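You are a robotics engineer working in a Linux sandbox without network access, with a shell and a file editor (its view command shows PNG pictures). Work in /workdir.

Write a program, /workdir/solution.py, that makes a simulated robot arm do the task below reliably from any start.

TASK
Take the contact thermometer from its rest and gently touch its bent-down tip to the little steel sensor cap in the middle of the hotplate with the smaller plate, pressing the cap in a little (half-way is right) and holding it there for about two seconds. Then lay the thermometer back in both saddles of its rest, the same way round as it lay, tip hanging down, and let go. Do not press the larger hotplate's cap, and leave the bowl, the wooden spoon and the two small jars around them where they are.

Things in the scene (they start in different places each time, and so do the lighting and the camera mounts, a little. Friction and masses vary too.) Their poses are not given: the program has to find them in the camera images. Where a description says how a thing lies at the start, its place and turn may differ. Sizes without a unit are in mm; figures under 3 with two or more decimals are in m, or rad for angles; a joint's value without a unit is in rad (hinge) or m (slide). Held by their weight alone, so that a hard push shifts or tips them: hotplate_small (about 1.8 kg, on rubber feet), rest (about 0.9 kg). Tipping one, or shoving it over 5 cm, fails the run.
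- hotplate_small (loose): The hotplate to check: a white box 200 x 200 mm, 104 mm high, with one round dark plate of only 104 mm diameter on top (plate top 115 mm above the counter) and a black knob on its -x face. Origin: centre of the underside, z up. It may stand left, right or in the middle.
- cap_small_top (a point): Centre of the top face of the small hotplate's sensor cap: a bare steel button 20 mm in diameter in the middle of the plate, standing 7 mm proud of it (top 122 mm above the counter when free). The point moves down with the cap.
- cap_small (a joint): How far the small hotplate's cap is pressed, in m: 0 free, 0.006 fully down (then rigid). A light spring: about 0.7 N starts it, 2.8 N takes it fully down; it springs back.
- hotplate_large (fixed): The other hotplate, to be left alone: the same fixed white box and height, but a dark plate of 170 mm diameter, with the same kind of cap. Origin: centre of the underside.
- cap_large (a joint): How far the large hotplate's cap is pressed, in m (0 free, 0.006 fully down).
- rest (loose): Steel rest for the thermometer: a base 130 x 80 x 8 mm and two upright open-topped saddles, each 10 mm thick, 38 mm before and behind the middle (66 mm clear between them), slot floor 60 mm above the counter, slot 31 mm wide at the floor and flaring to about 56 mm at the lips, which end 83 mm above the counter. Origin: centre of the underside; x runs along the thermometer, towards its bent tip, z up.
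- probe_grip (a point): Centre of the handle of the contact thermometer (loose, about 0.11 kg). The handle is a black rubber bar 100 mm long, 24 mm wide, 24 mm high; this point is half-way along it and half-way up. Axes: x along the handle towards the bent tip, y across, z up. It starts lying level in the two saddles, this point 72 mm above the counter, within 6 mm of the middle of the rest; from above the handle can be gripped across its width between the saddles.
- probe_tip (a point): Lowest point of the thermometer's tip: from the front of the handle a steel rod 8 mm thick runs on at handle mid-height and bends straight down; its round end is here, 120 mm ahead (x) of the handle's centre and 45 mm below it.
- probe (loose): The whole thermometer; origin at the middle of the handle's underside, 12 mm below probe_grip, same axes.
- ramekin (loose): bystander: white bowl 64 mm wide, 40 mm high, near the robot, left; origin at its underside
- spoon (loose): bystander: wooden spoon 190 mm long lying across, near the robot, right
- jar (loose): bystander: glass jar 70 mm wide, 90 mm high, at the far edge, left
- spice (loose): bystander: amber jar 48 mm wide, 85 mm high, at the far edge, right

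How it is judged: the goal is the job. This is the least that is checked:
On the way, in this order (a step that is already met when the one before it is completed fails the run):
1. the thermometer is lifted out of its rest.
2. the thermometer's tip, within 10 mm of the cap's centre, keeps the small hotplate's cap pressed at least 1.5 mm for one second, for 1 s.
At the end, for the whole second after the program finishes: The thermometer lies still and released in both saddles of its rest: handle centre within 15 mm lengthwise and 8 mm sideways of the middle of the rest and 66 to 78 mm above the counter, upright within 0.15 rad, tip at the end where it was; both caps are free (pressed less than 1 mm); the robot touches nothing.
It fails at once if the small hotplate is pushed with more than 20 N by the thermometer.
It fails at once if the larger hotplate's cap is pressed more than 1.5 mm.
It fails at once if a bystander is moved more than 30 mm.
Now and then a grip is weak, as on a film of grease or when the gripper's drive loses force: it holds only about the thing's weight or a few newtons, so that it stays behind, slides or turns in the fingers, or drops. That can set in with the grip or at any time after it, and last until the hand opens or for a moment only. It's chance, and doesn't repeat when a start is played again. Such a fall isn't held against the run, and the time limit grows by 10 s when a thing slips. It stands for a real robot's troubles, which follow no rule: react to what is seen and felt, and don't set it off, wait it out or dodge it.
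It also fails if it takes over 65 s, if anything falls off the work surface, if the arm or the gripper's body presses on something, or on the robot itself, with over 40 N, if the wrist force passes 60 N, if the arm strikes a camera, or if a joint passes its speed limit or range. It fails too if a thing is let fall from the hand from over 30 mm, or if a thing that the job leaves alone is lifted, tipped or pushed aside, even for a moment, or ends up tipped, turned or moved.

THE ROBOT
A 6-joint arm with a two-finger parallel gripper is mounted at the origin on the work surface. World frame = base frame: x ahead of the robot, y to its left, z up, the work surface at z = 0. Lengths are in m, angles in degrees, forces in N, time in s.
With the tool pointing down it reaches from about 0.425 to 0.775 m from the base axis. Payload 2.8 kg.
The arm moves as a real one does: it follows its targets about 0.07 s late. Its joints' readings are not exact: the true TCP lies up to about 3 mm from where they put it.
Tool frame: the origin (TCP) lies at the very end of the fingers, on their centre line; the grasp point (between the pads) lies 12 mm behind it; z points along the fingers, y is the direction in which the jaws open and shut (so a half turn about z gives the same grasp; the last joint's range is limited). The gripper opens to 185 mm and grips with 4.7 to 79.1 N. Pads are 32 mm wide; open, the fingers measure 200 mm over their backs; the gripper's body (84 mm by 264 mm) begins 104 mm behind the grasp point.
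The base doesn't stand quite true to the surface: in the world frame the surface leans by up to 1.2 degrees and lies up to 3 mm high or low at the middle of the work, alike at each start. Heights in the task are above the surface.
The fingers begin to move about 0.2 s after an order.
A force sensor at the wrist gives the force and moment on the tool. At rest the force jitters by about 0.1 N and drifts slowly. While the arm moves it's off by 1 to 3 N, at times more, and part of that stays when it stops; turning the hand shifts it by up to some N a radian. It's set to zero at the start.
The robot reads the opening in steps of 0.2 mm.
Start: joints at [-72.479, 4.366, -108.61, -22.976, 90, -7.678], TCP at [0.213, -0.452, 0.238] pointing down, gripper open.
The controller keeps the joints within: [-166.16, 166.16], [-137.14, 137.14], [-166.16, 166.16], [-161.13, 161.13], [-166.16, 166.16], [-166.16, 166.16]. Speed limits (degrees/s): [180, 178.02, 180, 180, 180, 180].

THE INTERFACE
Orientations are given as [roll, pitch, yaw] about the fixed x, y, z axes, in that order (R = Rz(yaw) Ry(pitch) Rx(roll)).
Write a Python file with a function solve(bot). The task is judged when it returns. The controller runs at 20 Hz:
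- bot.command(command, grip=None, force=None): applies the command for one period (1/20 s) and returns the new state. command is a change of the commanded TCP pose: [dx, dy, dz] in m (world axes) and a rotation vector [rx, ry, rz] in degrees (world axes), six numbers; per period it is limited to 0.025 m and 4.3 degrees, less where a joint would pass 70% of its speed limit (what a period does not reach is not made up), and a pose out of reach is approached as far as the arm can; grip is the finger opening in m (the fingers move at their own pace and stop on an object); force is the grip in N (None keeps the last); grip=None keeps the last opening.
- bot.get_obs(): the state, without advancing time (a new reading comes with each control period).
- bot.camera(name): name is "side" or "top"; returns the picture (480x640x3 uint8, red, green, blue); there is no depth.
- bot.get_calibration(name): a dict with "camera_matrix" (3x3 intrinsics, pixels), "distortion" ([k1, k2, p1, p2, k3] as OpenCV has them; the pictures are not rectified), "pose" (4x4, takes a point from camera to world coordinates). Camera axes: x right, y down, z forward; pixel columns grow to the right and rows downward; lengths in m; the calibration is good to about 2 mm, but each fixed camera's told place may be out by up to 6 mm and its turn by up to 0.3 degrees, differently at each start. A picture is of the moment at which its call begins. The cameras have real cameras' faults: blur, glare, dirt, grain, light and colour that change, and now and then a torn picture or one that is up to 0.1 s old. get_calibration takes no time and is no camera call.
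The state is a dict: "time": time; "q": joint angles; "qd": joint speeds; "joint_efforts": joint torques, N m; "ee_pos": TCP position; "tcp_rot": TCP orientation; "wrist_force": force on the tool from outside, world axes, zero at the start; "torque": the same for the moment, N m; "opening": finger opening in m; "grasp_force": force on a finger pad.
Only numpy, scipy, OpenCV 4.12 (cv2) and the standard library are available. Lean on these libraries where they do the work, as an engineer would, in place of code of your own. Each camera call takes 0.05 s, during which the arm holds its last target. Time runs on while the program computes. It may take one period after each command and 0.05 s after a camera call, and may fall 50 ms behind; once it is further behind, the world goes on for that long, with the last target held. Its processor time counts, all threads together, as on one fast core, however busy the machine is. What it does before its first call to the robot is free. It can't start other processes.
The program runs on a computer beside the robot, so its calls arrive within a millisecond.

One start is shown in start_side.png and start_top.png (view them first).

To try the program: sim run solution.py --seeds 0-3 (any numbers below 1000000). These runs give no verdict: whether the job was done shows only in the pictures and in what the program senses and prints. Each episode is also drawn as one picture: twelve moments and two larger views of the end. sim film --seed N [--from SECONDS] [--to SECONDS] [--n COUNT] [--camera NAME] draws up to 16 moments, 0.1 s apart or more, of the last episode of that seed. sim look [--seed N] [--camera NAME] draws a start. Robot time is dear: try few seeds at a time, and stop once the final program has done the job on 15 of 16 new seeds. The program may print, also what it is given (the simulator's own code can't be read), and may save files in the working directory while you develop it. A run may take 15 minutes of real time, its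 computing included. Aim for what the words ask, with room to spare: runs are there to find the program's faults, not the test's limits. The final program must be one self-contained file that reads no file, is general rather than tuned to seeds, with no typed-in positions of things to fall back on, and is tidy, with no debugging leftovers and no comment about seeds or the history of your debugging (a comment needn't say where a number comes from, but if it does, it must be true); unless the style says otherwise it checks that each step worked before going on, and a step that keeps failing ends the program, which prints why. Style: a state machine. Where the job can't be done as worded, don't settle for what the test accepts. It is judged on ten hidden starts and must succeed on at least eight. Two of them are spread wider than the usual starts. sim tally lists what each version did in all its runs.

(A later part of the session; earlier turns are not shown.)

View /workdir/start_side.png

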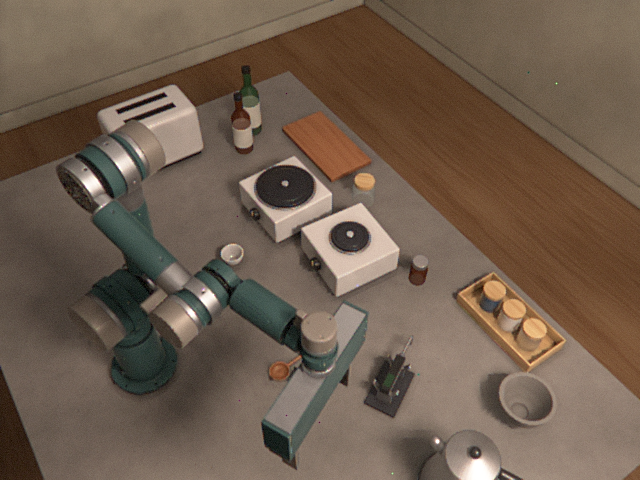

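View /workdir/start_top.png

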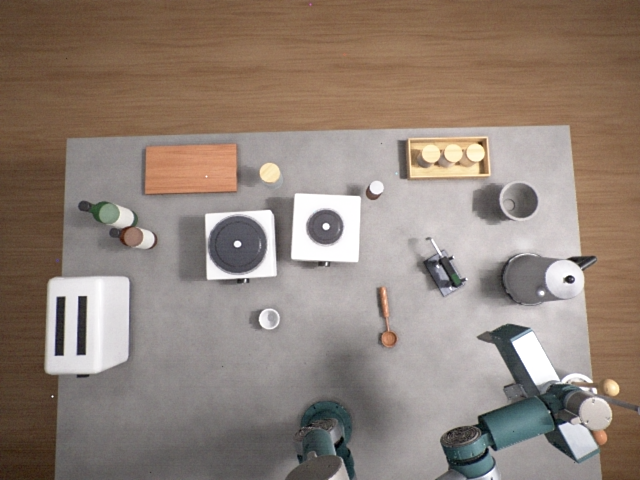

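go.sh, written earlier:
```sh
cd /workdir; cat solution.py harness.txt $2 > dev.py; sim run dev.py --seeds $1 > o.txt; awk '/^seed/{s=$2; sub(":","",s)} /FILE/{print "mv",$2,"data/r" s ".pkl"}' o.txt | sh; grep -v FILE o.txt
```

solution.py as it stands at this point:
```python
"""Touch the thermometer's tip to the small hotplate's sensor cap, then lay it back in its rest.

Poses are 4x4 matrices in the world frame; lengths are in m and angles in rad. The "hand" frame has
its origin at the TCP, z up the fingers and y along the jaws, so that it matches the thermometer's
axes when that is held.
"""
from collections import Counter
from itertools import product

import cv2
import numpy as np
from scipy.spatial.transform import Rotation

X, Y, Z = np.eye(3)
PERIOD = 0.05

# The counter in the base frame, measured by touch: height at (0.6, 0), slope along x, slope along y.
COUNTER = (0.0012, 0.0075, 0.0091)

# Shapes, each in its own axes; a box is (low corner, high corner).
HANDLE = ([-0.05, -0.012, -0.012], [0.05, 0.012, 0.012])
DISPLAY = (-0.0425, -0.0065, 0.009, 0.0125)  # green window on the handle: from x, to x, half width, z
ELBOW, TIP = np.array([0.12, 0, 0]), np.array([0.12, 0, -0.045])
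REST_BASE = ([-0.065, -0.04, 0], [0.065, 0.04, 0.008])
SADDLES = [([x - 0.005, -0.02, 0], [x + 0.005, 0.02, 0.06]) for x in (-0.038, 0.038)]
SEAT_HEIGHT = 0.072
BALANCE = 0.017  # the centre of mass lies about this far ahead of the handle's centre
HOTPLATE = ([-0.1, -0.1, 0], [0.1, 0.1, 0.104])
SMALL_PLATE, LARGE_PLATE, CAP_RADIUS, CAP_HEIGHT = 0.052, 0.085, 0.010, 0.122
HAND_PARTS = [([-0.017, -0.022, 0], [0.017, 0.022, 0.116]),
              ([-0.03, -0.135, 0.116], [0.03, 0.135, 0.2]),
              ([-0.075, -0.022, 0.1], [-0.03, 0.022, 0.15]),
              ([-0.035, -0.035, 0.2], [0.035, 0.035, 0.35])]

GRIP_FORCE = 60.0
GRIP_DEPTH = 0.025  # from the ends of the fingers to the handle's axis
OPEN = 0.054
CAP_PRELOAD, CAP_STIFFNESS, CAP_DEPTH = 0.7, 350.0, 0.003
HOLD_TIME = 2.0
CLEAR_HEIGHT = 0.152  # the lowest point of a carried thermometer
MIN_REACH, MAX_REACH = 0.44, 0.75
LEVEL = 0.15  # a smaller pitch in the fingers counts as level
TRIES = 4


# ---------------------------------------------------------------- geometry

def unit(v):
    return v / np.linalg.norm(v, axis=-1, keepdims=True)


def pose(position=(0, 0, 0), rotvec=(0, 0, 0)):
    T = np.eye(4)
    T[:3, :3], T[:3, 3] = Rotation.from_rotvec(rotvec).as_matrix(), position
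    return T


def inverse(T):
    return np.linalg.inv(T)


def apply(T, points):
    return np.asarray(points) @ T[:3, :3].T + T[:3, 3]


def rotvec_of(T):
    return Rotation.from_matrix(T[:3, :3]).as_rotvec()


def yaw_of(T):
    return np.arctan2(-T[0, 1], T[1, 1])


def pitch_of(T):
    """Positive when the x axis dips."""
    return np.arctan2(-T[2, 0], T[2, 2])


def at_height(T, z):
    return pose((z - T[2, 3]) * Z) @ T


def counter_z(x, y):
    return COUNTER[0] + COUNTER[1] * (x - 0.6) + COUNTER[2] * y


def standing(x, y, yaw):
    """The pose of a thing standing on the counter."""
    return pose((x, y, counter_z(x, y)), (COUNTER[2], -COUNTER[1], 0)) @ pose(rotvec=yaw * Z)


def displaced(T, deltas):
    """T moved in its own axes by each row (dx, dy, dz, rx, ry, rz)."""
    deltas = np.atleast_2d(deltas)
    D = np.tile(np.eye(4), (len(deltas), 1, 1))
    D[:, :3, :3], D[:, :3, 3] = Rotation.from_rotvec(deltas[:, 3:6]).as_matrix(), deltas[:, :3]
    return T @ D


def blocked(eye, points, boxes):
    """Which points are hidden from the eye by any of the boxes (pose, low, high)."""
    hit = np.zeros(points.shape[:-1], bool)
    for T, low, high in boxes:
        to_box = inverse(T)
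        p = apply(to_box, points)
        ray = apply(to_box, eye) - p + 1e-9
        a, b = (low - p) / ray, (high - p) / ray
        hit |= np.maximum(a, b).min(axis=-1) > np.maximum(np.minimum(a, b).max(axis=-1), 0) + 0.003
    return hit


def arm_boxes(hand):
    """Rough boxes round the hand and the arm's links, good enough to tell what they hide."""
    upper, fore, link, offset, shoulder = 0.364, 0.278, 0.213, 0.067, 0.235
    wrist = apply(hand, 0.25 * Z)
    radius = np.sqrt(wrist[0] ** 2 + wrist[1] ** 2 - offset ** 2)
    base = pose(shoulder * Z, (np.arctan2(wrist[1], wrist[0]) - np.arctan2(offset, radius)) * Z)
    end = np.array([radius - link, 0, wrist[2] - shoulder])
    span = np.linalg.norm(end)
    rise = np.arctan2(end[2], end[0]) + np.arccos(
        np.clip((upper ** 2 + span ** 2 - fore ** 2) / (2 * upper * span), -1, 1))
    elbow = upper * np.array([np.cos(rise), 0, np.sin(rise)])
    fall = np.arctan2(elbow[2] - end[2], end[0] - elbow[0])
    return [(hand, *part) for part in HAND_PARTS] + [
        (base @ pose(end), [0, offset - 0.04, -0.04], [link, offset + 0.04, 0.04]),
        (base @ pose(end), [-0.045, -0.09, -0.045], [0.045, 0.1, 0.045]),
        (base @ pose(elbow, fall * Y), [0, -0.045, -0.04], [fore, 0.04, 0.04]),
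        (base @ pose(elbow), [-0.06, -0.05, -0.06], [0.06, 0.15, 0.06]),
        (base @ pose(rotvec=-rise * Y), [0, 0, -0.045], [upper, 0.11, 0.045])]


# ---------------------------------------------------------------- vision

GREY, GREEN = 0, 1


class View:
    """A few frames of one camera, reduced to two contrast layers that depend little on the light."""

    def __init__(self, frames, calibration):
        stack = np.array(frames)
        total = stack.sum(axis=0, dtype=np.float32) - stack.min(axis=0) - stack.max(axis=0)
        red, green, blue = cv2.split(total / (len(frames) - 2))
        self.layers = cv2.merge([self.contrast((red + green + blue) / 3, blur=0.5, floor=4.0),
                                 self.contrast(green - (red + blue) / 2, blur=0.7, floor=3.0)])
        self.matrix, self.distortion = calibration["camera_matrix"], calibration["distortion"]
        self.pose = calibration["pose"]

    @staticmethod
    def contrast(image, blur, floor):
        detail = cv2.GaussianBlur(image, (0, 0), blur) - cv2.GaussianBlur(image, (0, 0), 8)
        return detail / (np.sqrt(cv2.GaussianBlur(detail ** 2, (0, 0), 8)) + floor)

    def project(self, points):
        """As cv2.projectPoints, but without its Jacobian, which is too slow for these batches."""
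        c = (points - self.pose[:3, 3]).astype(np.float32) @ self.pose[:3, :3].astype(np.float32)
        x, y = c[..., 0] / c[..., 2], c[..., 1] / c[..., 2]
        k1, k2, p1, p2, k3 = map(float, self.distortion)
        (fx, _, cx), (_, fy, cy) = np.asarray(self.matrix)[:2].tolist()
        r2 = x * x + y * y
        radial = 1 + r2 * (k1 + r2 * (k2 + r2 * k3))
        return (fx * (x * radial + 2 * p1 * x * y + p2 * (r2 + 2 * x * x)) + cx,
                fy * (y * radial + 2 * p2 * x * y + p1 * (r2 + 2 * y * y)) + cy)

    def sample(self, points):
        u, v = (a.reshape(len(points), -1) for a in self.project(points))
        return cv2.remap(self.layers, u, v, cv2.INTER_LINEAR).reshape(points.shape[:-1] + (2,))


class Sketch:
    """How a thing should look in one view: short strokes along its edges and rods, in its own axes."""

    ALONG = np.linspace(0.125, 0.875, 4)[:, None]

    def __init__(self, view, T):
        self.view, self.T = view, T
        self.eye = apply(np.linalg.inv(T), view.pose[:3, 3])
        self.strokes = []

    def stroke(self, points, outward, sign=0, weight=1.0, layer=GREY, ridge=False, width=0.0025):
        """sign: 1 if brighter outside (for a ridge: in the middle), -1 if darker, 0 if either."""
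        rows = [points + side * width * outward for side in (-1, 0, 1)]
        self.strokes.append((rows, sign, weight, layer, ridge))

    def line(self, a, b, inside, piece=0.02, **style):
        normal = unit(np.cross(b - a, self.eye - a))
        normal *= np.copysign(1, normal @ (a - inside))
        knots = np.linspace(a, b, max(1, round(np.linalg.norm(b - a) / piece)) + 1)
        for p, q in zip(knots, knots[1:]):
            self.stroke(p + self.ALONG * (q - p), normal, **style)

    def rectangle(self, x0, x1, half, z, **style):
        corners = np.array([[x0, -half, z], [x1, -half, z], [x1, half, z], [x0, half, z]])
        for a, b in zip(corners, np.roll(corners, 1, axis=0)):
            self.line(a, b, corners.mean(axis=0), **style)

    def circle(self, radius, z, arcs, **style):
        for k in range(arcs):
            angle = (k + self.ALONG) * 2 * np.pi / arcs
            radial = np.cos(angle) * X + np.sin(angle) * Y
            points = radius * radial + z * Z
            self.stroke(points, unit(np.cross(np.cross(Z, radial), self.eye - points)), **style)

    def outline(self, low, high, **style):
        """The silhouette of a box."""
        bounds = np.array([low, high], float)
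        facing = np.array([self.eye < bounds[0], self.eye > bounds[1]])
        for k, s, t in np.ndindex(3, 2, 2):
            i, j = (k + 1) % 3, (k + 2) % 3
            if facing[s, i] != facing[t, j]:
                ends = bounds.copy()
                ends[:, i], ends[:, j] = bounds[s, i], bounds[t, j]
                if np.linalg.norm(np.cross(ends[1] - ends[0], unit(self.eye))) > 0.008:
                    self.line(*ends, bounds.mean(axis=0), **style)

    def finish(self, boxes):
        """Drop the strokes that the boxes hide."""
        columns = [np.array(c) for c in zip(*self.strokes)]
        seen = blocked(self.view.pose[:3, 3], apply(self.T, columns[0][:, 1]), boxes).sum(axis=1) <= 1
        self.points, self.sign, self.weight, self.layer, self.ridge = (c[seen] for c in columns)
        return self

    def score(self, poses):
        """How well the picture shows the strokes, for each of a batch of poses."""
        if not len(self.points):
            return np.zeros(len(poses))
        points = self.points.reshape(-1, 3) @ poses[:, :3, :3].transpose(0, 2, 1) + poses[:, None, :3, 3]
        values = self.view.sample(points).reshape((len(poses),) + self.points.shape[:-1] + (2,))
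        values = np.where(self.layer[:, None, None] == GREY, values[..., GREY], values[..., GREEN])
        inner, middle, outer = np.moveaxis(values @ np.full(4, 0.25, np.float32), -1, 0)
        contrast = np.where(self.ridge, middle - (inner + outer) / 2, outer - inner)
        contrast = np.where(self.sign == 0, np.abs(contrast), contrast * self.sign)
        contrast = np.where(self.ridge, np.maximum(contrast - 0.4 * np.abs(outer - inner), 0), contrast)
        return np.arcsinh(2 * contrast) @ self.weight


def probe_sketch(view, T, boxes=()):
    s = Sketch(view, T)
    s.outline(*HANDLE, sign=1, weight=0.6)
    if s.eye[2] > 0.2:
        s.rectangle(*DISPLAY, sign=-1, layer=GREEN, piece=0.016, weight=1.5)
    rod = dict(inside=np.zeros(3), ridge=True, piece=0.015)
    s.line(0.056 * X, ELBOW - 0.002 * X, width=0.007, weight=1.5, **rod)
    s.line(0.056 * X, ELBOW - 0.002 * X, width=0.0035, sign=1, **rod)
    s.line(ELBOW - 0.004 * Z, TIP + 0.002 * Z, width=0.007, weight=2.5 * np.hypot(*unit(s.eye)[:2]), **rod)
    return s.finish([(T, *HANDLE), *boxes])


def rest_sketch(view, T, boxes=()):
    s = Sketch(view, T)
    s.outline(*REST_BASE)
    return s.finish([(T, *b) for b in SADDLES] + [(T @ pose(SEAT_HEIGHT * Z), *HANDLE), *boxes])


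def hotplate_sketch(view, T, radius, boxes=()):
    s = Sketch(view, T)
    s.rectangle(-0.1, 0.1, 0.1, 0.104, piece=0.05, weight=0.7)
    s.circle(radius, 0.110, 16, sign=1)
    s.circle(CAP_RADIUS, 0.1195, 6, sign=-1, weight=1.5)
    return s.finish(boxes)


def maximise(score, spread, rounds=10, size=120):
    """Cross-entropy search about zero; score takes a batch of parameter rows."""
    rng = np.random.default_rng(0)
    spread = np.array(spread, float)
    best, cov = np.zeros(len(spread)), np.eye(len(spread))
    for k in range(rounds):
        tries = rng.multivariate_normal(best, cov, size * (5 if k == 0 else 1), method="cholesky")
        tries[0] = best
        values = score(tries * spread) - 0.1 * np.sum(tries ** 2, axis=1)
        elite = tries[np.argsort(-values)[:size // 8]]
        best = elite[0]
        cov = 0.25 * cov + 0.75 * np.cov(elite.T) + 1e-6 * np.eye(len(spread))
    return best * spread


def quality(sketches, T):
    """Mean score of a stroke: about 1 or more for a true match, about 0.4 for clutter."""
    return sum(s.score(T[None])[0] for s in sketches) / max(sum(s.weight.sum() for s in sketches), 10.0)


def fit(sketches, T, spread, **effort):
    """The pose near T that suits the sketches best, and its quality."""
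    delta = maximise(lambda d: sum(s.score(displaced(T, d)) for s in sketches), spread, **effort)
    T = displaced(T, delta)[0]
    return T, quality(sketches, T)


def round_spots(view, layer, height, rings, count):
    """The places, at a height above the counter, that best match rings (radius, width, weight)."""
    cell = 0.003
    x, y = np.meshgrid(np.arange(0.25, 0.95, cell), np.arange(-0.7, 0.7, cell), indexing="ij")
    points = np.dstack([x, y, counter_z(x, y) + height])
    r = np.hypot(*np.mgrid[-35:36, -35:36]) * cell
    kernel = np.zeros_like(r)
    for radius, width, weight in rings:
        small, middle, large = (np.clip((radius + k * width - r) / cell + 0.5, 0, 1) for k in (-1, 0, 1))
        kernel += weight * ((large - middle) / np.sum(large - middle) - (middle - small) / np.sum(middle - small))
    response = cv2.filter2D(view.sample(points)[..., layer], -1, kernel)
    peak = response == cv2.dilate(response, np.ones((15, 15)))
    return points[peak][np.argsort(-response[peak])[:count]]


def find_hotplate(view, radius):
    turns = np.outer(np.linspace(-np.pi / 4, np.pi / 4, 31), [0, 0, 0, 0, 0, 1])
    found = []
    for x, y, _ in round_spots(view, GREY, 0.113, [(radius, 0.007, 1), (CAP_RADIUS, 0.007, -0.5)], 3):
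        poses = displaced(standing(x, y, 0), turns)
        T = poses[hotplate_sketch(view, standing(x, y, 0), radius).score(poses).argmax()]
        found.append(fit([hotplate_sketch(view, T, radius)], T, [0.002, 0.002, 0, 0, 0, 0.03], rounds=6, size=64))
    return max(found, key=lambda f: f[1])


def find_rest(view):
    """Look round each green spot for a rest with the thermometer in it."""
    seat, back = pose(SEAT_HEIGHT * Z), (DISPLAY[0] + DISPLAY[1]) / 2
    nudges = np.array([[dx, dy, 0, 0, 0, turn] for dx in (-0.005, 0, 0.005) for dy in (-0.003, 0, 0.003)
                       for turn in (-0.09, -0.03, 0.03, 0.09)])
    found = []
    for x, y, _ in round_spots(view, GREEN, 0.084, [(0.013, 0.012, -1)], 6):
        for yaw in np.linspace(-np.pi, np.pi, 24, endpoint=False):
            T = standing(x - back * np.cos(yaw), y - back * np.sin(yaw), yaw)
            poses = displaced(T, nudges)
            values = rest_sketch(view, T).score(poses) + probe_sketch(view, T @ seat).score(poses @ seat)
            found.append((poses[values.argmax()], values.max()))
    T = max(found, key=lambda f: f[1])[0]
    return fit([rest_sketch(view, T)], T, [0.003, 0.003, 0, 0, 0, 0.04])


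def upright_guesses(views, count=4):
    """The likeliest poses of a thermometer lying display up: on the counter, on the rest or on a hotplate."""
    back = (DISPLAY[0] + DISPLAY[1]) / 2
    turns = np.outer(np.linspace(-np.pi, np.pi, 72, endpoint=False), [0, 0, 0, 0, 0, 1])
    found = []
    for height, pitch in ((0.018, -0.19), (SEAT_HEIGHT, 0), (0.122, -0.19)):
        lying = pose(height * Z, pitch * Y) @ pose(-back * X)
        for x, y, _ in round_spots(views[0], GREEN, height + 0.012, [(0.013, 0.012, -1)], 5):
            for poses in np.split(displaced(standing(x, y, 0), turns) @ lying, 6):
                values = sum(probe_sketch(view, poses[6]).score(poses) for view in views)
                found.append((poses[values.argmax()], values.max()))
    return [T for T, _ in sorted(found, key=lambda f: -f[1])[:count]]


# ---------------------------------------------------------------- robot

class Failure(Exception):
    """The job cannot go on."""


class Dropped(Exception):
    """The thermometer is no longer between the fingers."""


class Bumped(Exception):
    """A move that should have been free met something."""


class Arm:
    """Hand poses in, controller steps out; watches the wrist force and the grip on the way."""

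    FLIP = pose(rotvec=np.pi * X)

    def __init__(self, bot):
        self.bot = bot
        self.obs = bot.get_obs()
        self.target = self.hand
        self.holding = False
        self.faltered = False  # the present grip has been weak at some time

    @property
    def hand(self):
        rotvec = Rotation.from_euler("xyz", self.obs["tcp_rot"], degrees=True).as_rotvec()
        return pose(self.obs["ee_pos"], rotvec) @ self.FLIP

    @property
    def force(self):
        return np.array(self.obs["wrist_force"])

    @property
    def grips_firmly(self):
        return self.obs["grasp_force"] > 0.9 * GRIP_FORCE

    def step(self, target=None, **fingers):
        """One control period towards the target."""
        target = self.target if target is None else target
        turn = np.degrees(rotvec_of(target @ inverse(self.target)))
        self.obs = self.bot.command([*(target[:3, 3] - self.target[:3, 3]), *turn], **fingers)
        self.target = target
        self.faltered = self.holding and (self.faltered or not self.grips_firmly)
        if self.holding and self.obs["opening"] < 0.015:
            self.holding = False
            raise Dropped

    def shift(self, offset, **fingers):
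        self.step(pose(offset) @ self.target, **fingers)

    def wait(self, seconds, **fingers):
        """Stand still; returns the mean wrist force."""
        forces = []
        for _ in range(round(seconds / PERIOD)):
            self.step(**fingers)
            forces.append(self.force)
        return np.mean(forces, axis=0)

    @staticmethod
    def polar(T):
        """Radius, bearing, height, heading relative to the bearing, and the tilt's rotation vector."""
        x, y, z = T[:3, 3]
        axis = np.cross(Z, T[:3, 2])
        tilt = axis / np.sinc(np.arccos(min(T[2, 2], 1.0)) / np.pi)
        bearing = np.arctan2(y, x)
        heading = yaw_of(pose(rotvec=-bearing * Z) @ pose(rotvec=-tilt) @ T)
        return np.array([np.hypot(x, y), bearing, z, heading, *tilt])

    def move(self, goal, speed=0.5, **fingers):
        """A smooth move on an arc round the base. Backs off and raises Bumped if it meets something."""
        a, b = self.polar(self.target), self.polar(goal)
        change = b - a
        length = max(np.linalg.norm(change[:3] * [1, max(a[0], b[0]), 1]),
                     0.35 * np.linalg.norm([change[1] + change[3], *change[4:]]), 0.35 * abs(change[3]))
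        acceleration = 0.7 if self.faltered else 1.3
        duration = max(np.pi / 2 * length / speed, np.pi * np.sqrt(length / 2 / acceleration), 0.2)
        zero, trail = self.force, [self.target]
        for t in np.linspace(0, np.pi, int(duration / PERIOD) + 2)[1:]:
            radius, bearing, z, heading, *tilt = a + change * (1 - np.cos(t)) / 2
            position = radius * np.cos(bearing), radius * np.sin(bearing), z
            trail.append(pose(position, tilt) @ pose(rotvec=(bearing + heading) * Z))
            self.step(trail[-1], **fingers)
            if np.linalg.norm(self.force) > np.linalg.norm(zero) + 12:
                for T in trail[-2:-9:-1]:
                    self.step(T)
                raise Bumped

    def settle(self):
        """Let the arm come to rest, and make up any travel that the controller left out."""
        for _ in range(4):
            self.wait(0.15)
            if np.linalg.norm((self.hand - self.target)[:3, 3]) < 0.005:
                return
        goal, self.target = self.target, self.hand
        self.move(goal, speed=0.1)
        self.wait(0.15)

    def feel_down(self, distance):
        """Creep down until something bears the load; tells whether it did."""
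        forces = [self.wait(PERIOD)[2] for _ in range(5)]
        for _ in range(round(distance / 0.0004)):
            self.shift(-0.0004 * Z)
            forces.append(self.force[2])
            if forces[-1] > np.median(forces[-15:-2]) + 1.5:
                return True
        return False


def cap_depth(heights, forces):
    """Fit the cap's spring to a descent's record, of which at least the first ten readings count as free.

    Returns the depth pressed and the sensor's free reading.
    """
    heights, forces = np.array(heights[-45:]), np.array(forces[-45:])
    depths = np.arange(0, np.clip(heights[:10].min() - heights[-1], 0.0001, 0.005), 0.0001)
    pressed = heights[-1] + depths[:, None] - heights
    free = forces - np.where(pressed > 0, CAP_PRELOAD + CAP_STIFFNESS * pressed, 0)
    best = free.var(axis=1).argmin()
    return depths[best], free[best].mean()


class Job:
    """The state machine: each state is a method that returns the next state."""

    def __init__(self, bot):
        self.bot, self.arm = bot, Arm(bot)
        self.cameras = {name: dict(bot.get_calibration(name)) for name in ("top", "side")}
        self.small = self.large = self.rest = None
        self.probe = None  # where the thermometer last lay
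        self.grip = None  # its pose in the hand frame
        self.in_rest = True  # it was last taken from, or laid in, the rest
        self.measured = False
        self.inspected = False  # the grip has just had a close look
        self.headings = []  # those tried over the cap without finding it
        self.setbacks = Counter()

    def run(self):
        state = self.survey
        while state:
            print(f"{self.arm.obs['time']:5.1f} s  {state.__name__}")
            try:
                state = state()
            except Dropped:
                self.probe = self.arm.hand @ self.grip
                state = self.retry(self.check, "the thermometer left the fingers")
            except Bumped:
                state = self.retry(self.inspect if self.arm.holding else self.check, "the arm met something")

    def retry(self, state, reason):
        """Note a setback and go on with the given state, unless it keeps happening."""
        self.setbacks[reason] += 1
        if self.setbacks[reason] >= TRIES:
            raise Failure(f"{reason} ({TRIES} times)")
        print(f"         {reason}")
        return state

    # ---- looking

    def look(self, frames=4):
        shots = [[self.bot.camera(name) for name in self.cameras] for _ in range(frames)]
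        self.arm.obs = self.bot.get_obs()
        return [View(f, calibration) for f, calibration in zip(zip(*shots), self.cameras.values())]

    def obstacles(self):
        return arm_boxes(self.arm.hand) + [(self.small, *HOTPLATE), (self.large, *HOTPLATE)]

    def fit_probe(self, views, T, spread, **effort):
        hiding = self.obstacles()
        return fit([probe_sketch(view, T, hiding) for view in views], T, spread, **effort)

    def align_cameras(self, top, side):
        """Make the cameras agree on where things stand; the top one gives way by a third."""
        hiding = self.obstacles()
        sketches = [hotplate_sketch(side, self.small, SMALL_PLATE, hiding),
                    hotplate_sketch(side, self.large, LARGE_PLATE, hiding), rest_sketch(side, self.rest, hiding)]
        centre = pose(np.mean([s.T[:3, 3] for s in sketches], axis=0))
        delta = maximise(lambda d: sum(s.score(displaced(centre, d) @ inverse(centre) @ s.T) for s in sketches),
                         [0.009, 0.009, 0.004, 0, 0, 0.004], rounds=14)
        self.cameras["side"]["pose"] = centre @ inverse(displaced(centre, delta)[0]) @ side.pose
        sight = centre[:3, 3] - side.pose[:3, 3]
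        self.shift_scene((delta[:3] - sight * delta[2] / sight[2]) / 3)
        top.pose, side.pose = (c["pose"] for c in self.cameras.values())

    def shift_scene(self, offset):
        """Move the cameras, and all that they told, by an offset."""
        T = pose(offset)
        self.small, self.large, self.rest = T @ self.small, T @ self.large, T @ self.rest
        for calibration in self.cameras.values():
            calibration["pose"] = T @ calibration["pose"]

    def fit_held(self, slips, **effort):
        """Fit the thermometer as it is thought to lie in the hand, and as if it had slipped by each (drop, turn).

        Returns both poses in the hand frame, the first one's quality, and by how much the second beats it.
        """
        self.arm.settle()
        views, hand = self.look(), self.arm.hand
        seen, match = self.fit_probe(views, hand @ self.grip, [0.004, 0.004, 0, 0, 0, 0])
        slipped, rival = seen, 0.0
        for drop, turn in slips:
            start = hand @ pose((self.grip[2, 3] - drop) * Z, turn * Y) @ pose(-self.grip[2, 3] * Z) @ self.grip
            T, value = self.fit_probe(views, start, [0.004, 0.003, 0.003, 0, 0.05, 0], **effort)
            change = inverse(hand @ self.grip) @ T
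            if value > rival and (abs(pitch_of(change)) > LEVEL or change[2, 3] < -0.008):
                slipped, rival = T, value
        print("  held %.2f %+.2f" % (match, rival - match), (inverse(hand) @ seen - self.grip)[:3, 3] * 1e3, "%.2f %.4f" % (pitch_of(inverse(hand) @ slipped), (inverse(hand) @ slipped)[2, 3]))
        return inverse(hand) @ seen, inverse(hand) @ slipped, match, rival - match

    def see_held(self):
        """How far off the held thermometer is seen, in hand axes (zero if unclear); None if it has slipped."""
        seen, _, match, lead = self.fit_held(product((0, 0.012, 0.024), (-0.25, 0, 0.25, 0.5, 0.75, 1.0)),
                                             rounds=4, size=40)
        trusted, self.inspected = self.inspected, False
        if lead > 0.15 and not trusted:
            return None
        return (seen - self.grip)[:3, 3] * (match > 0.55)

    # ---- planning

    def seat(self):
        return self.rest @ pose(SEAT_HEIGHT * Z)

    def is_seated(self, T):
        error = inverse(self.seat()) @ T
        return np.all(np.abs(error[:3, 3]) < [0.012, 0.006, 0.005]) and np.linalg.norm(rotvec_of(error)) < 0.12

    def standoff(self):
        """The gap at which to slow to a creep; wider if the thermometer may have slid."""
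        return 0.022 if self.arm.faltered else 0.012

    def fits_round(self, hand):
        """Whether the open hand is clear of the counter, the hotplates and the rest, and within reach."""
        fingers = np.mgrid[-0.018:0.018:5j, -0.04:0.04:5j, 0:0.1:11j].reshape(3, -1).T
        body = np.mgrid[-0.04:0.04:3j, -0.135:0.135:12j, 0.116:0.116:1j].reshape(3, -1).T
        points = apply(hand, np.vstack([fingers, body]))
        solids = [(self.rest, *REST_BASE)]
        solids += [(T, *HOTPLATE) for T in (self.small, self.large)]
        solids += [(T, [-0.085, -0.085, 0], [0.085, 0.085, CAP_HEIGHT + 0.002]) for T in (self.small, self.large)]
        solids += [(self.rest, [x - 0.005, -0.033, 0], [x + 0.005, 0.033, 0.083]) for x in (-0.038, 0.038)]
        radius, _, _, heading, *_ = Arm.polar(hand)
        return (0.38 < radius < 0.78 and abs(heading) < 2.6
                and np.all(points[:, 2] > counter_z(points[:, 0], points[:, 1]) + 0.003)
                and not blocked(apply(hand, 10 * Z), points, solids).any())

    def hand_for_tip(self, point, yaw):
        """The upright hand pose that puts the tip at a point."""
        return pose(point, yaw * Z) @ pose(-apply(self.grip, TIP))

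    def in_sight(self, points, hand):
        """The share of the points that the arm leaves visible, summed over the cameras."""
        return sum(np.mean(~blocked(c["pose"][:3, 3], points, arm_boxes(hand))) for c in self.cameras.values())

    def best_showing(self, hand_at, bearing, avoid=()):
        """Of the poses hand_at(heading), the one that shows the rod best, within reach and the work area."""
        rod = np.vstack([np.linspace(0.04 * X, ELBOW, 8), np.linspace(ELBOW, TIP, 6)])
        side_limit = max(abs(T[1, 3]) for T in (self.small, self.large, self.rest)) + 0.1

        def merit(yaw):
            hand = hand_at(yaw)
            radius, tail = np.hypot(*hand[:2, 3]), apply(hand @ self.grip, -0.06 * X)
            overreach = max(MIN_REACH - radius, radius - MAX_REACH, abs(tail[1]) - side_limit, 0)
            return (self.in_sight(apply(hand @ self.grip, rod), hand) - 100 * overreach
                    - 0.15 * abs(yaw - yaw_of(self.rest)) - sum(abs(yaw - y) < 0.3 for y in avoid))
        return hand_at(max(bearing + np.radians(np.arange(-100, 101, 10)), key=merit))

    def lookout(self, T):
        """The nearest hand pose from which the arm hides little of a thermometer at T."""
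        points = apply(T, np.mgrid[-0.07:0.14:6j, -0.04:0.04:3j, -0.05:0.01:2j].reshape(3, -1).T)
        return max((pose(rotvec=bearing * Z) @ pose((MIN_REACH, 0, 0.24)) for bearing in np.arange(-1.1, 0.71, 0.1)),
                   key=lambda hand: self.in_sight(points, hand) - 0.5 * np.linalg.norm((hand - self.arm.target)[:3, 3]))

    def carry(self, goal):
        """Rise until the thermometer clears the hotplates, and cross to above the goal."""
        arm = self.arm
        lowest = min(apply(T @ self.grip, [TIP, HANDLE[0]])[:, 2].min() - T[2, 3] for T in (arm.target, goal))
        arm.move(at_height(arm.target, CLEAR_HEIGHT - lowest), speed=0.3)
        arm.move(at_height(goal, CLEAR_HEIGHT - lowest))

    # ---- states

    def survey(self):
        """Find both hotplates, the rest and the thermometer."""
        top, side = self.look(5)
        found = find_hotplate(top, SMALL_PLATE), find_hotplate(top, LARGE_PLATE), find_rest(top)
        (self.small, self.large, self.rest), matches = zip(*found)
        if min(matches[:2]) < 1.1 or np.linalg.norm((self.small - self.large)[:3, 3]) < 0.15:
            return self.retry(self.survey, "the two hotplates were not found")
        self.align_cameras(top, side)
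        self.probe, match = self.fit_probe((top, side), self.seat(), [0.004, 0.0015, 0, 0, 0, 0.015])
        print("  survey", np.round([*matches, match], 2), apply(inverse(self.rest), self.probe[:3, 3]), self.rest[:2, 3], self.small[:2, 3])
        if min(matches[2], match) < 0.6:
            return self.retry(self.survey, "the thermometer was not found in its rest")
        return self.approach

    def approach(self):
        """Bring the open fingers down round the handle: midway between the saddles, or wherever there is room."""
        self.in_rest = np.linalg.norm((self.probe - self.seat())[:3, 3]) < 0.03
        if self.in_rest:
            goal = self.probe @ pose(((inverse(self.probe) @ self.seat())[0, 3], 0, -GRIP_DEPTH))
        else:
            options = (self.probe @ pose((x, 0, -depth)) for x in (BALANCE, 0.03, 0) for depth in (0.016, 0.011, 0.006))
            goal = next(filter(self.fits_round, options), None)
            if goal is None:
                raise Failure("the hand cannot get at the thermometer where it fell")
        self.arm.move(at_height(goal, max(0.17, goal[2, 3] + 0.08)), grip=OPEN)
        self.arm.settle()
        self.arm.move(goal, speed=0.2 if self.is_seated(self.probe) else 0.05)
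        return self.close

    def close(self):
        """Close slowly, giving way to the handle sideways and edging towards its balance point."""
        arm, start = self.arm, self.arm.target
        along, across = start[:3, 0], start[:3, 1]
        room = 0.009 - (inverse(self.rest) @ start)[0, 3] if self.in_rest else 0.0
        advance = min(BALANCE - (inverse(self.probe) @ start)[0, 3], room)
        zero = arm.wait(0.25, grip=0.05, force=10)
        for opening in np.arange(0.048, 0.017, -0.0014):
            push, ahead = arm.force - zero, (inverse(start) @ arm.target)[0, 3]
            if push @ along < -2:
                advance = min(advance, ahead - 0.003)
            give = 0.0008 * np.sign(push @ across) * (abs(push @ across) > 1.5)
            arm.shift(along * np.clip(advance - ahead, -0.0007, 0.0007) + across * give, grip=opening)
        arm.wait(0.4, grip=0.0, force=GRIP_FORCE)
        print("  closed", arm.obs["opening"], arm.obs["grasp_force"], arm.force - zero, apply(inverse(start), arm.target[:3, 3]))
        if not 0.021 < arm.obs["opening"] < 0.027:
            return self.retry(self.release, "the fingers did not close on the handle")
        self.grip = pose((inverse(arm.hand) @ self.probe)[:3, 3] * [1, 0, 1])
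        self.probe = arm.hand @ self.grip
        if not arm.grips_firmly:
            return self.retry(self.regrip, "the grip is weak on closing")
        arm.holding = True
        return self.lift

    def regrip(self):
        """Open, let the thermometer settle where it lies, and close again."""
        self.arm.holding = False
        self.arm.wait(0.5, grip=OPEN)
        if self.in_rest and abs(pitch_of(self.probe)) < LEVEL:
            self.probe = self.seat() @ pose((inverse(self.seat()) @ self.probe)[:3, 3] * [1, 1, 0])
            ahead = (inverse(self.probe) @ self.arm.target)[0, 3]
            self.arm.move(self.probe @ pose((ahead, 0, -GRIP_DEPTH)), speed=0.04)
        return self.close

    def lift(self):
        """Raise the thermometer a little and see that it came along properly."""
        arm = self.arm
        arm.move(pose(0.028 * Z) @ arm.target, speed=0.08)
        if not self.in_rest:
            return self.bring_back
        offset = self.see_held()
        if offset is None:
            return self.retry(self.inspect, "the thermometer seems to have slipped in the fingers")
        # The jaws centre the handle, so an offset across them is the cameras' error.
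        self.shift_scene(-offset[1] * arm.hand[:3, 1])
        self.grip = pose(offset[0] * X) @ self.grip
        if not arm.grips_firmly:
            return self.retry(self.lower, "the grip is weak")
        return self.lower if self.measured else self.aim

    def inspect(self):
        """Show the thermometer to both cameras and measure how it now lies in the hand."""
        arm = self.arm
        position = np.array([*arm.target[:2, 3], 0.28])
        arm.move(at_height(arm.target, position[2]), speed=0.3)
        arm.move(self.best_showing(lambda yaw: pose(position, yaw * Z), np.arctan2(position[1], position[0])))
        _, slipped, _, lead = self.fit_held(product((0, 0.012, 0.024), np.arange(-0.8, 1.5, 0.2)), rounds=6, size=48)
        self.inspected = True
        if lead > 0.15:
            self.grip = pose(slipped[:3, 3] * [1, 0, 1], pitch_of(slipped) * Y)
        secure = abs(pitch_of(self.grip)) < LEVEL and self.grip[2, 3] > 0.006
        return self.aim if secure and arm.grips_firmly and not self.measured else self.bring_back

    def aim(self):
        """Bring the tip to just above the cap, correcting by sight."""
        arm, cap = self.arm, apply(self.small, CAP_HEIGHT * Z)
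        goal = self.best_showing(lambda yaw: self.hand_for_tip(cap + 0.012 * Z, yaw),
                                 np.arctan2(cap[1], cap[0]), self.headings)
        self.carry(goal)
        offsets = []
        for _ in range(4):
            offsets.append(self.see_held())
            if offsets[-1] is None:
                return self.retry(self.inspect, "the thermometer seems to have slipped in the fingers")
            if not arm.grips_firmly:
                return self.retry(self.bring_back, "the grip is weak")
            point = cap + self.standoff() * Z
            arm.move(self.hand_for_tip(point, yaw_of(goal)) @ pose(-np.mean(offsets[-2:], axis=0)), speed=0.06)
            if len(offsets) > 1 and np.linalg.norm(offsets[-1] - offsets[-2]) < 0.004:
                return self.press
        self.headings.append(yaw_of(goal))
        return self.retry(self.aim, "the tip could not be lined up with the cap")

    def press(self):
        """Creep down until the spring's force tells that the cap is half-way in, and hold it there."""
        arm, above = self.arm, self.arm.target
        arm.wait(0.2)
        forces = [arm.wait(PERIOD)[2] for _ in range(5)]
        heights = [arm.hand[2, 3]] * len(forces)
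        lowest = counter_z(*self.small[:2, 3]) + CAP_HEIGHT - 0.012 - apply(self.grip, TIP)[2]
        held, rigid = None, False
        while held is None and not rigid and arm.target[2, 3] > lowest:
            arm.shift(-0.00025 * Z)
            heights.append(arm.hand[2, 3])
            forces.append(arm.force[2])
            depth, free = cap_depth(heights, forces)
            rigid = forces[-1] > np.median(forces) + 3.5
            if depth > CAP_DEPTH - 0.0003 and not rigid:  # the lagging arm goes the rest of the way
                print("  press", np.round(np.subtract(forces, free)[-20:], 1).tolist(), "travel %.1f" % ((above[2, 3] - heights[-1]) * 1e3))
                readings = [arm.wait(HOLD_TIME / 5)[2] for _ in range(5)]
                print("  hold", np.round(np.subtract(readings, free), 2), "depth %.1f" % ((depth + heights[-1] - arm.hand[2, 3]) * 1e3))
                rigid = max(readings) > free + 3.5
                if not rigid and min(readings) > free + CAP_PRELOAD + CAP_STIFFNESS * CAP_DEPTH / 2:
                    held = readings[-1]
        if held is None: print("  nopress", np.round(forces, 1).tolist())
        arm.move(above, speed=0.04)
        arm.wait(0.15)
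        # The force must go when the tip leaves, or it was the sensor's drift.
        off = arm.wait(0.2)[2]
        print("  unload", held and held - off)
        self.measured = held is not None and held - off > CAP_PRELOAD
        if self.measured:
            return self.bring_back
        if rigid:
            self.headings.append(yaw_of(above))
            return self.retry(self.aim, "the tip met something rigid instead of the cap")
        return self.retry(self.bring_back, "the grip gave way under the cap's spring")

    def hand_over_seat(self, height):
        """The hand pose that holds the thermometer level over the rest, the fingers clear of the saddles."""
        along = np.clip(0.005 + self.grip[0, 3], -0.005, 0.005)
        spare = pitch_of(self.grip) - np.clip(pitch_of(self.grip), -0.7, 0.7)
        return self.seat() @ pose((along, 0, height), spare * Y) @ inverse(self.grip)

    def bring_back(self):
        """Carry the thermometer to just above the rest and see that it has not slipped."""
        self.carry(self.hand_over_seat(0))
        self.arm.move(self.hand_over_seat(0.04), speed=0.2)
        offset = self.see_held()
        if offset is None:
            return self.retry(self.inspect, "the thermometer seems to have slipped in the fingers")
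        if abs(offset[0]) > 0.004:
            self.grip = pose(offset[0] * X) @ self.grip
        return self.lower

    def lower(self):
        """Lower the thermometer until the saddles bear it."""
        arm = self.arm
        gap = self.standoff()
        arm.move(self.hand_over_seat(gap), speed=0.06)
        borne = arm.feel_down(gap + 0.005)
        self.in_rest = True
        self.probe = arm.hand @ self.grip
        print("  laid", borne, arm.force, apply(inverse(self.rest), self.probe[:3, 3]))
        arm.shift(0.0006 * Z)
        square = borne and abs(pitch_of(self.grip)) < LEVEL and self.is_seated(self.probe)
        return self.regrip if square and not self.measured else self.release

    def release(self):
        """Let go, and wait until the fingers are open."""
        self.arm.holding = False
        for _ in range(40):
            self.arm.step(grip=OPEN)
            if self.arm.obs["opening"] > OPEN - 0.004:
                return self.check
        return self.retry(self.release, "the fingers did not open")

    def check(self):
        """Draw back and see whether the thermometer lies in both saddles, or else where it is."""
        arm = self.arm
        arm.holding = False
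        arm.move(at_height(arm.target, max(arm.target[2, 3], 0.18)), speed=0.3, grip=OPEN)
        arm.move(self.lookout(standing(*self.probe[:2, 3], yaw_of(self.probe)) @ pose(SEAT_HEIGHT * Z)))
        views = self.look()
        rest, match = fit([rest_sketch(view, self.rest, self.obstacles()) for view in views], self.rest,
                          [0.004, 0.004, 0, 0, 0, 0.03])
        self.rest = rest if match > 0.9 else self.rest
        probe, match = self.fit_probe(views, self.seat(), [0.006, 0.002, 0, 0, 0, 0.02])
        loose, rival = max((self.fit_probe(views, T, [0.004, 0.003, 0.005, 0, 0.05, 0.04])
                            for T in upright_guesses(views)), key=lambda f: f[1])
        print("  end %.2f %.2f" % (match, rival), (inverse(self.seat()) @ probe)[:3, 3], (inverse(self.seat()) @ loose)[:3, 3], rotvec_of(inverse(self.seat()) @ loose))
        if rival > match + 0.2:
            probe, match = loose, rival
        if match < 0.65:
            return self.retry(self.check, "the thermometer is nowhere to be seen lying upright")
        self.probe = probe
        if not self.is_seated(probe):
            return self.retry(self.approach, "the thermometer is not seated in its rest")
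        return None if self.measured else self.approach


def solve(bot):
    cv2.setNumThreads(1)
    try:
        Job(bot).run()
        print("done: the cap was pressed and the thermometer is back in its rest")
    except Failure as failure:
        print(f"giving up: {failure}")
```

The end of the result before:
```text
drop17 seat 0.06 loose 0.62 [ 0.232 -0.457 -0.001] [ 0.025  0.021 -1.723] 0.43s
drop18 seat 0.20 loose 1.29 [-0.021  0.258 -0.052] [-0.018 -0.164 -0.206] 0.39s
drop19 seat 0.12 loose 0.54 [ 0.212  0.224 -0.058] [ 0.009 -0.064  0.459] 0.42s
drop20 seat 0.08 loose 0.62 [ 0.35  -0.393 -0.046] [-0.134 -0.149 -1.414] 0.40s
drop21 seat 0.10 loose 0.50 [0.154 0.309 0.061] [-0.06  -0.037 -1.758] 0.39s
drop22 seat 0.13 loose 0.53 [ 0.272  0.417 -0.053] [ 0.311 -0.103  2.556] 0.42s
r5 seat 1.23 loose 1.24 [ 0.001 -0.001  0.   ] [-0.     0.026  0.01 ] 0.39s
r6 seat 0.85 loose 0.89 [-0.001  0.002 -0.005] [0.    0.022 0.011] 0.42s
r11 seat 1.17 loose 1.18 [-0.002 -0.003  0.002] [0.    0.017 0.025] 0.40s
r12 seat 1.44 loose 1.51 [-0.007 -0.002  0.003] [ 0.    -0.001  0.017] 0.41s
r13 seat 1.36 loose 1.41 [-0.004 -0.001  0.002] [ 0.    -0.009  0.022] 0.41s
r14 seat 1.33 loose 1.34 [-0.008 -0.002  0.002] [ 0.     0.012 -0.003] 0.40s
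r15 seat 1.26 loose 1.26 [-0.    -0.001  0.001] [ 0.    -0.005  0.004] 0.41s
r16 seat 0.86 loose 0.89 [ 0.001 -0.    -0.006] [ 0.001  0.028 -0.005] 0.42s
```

```bash
cd /workdir; python3 - <<'E'
s=open('solution.py').read()
def rep(a,b):
    global s
    assert a in s,a
    s=s.replace(a,b,1)
rep("if rival > match + 0.2:\n            probe","if rival > max(match + 0.2, 0.9):\n            probe")
rep("if match < 0.65:\n            return self.retry(self.check","if match < 0.6:\n            return self.retry(self.check")
rep("apply(hand, 10 * Z)","apply(hand, Z)")
rep('''        solids += [(T, *HOTPLATE) for T in (self.small, self.large)]
        solids += [(T, [-0.085, -0.085, 0], [0.085, 0.085, CAP_HEIGHT + 0.002]) for T in (self.small, self.large)]
''','''        for T, r in ((self.small, SMALL_PLATE), (self.large, LARGE_PLATE)):
            solids += [(T, *HOTPLATE), (T, [-r, -r, 0], [r, r, CAP_HEIGHT + 0.005])]
''')
open('solution.py','w').write(s)
E
cat > tilt.txt <<'E'
_ap=Job.approach;_aim=Job.aim;_s={'a':0,'b':0}
def approach(self):
    r=_ap(self)
    if not _s['a']:
        _s['a']=1;ang=-.45 if self.rest[1,3]>0 else .3
        self.arm.move(self.arm.target@pose(GRIP_DEPTH*Z,ang*Y)@pose(-GRIP_DEPTH*Z),speed=.1);_s['ang']=ang
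    return r
def lift(self):
    if not _s['b']:
        _s['b']=1;a=self.arm;a.move(pose(.1*Z)@a.target,speed=.2)
        a.move(a.target@pose(GRIP_DEPTH*Z,-_s['ang']*Y)@pose(-GRIP_DEPTH*Z));print('  TRUE PITCH',-_s['ang']);return self.aim
    return _lift(self)
_lift=Job.lift;Job.approach=approach;Job.lift=lift
E
cat > drop2.txt <<'E'
_aim=Job.aim;_s={'a':0}
def aim(self):
    if not _s['a']:
        _s['a']=1;a=self.arm;g=pose((.50,-.22,.075),-.6*Z) if self.rest[1,3]<-.3 else pose((.56,-.07,.075),.3*Z)
        self.carry(g);a.move(g,speed=.2);print('  FORCED DROP');a.wait(.4,grip=.027);a.wait(1,grip=0.0)
    return _aim(self)
Job.aim=aim
E
bash go.sh 18 drop2.txt; bash go.sh 7 drop2.txt; bash go.sh 4 tilt.txt; bash go.sh 8 tilt.txt
```

```text
seed 18: ran (18.11 s, 2.81 s of it while the program computed)
  peaks (forces smoothed over 0.04 s; joint_speed as a share of its limit): {'wrist_N': 3.63, 'joint_speed': 0.34}
  printed:
      0.0 s  survey
      survey [1.8  1.78 1.85 1.35] [ 0.0046 -0.0017  0.072 ] [ 0.5196 -0.3731] [0.5226 0.0235]
      0.5 s  approach
      3.5 s  close
      closed 0.023375 59.99293506145477 [0.4448 0.338  0.398 ] [ 0.009  -0.0032 -0.    ]
      5.3 s  lift
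      held 1.09 -0.11 [3.2146 8.8147 0.    ] -0.01 0.0117
      6.4 s  aim
      FORCED DROP
             the thermometer left the fingers
      9.7 s  check
      end 0.16 0.63 [-0.0117 -0.0017  0.    ] [ 0.2706 -0.0917 -0.0474] [ 0.1437 -0.1281  1.7272]
             the thermometer is nowhere to be seen lying upright
     12.1 s  check
      end 0.17 0.64 [-0.0119 -0.0019  0.    ] [ 0.2724 -0.0894 -0.0519] [ 0.1855 -0.1674  1.7453]
             the thermometer is nowhere to be seen lying upright
     13.5 s  check
      end 0.19 0.58 [-0.0118 -0.0018  0.    ] [0.0105 0.9583 0.0523] [-0.3421 -0.1113 -2.409 ]
             the thermometer is nowhere to be seen lying upright
     14.9 s  check
      end 0.22 0.64 [-0.0206 -0.0023  0.    ] [ 0.2721 -0.0893 -0.0515] [ 0.1785 -0.1607  1.7417]
    giving up: the thermometer is nowhere to be seen lying upright (4 times)
seed 18 drawn, picture: /workdir/pics/film_55_18.png
1 run
seed 7: ran (61.28 s, 3.53 s of it while the program computed)
  peaks (forces smoothed over 0.04 s; joint_speed as a share of its limit): {'wrist_N': 5.2, 'joint_speed': 0.45}
  printed:
      0.0 s  survey
      survey [1.56 1.69 1.65 1.17] [ 0.     -0.0005  0.072 ] [0.5888 0.1088] [ 0.5441 -0.3946]
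      0.5 s  approach
      4.8 s  close
      closed 0.023936 7.6287563145160675 [-0.1374 -0.0266 -0.3804] [ 0.009 -0.     0.   ]
             the grip is weak on closing
      6.5 s  regrip
      7.3 s  close
      closed 0.023375 59.905679225048516 [ 1.6225 -0.1954  1.7626] [0. 0. 0.]
      9.1 s  lift
      held 1.27 -0.39 [-2.4658  3.036   0.    ] 0.37 0.0159
     10.2 s  aim
      FORCED DROP
             the thermometer left the fingers
     13.6 s  check
      end 0.03 1.26 [0.0006 0.0069 0.    ] [ 0.0087 -0.1801 -0.052 ] [ 0.0497 -0.1703  0.5692]
             the thermometer is not seated in its rest
     16.0 s  approach
     22.9 s  close
      closed 0.023562 59.7279006144756 [ 0.3295 -0.5867  0.4252] [-0.  0.  0.]
     24.7 s  lift
     25.2 s  bring_back
      held 1.05 +0.36 [-0.1291 -1.4916  0.    ] 0.18 0.0115
             the thermometer seems to have slipped in the fingers
     28.3 s  inspect
      held 1.53 -0.14 [ 3.3852 -3.9935 -0.    ] -0.20 0.0040
     31.5 s  aim
      held 1.40 -0.22 [ 1.7463 -1.5065  0.    ] -0.01 -0.0025
      held 1.46 -0.23 [ 1.2216 -2.6312  0.    ] -0.00 0.0029
     36.7 s  press
      press [0.3, 0.3, -0.1, 0.1, 0.3, 0.5, 0.6, 0.5, 0.7, 0.7, 0.7, 0.8, 0.9, 1.1, 1.0, 1.1, 1.1, 1.2, 1.4, 1.3] travel 17.8
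      hold [1.43 1.6  1.5  1.53 1.58] depth 3.2
      unload 1.9453157330555517
     44.1 s  bring_back
      held 1.09 +0.40 [-2.8787 -1.989   0.    ] 0.15 0.0166
             the thermometer seems to have slipped in the fingers
     47.2 s  inspect
      held 1.53 -0.13 [ 3.2942 -3.9837  0.    ] -0.19 0.0042
     50.3 s  bring_back
      held 1.38 -0.03 [-3.2948 -1.9041  0.    ] 0.22 0.0105
     54.1 s  lower
      laid True [-1.4808  0.1195  1.143 ] [-0.0047 -0.0008  0.0717]
     57.0 s  release
     57.4 s  check
      end 1.17 1.20 [-0.0068 -0.0038  0.    ] [-0.0071 -0.0045  0.0026] [-0.0002  0.0021  0.0201]
    done: the cap was pressed and the thermometer is back in its rest
seed 7 drawn, picture: /workdir/pics/film_56_7.png
1 run
seed 4: ran (51.76 s, 3.21 s of it while the program computed)
  peaks (forces smoothed over 0.04 s; joint_speed as a share of its limit): {'wrist_N': 7.23, 'joint_speed': 0.51}
  printed:
      0.0 s  survey
      survey [1.58 1.7  1.68 1.28] [ 0.003  -0.0008  0.072 ] [ 0.5578 -0.2494] [ 0.639  -0.0627]
      0.5 s  approach
      5.4 s  close
      closed 0.023188 59.9940025806427 [-3.9903 -0.2156  6.2201] [ 0.0161 -0.      0.    ]
      7.2 s  lift
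      TRUE PITCH -0.3
      8.6 s  aim
      held 0.53 +0.52 [3.7138 5.4229 0.    ] -0.27 0.0303
             the thermometer seems to have slipped in the fingers
     11.7 s  inspect
      held 0.52 +0.50 [-2.3691 14.9514 -0.    ] -0.28 0.0243
     13.6 s  bring_back
      held 1.64 -0.01 [-1.7754  3.5652 -0.5186] -0.44 0.0261
     17.9 s  lower
      laid True [ 0.8501 -0.1114  1.1646] [-0.0013 -0.0009  0.0701]
     21.0 s  release
     21.4 s  check
      end 0.97 1.00 [-0.0055  0.0014  0.    ] [-0.0039  0.0024 -0.003 ] [-0.0002  0.0302  0.0003]
     23.4 s  approach
     25.9 s  close
      closed 0.023375 59.995062947273254 [-0.5526 -1.2924 -0.7377] [ 0.009  -0.0008 -0.    ]
     27.8 s  lift
      held 1.07 +0.09 [ 1.7554  2.4681 -0.    ] 0.16 0.0194
     28.9 s  aim
      held 0.96 -0.12 [ 7.0795 -7.052   0.    ] 0.28 -0.0031
      held 0.95 -0.11 [ 5.1789 -7.1351  0.    ] 0.03 0.0110
     34.1 s  press
      press [-0.0, 0.1, 0.0, -0.1, -0.1, 0.0, 0.3, 0.3, 0.6, 0.7, 0.7, 0.8, 0.9, 0.9, 0.9, 1.1, 1.1, 1.3, 1.1, 1.4] travel 15.0
      hold [1.4  1.43 1.43 1.36 1.39] depth 3.2
      unload 1.3273024412696974
     40.8 s  bring_back
      held 1.10 +0.11 [ 0.0294  1.9677 -0.    ] -0.16 0.0167
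     44.6 s  lower
      laid True [-2.8993  1.4107  6.2531] [-0.0049 -0.0009  0.0719]
     47.5 s  release
     47.9 s  check
      end 1.02 1.07 [-0.0058 -0.0011 -0.    ] [-0.0054 -0.0008 -0.0025] [0.0008 0.0232 0.0005]
    done: the cap was pressed and the thermometer is back in its rest
seed 4 drawn, picture: /workdir/pics/film_57_4.png
1 run
seed 8: ran (50.38 s, 3.08 s of it while the program computed)
  peaks (forces smoothed over 0.04 s; joint_speed as a share of its limit): {'wrist_N': 17.11, 'joint_speed': 0.69}
  printed:
      0.0 s  survey
      survey [1.68 1.84 1.52 1.21] [-0.0049  0.0016  0.072 ] [0.5071 0.1761] [ 0.6672 -0.0354]
      0.5 s  approach
      7.3 s  close
      closed 0.023375 59.999738931655884 [-0.0977  0.2823  0.1642] [-0.0019 -0.     -0.    ]
      9.1 s  lift
      TRUE PITCH 0.45
     10.7 s  aim
             the arm met something
     12.4 s  inspect
      held 0.28 +0.92 [ 0.325  -6.9487  0.    ] 0.45 0.0296
     14.3 s  bring_back
      held 1.33 -0.14 [-1.4985 -3.907   0.7285] 0.60 0.0154
     18.0 s  lower
      laid True [1.1488 1.534  1.9738] [ 0.0051 -0.0006  0.0772]
     20.3 s  release
     20.7 s  check
      end 1.13 1.17 [ 0.0044 -0.0016 -0.    ] [ 0.0039 -0.0013 -0.0006] [ 0.0005 -0.037  -0.0253]
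     22.8 s  approach
     25.4 s  close
      closed 0.023375 59.92114555419903 [-0.0713  0.3999 -0.1399] [ 0.009   0.0016 -0.    ]
     27.2 s  lift
      held 1.30 -0.10 [ 0.8982 -1.0341  0.    ] 0.21 0.0090
     28.3 s  aim
      held 1.09 -0.23 [ 3.1199 -2.1846 -0.    ] 0.24 0.0234
      held 1.11 -0.10 [ 4.3361 -2.1736  0.    ] -0.16 0.0130
     33.1 s  press
      press [-0.0, 0.0, 0.1, -0.1, 0.0, 0.2, 0.0, 0.6, 0.7, 0.8, 0.8, 0.9, 0.8, 0.8, 0.9, 1.0, 1.1, 1.3, 1.3, 1.5] travel 15.0
      hold [1.65 1.74 1.65 1.73 1.68] depth 3.2
      unload 1.8368611724037374
     39.8 s  bring_back
      held 1.30 -0.10 [ 0.4045 -1.444  -0.    ] 0.17 0.0195
     43.1 s  lower
      laid True [-3.3805 -1.7445  8.0514] [ 0.0011 -0.0004  0.0718]
     46.0 s  release
     46.4 s  check
      end 1.12 1.14 [ 0.0002 -0.0001 -0.    ] [ 0.0003  0.0004 -0.0015] [ 0.0007 -0.0355 -0.0017]
    done: the cap was pressed and the thermometer is back in its rest
seed 8 drawn, picture: /workdir/pics/film_58_8.png
1 run
```

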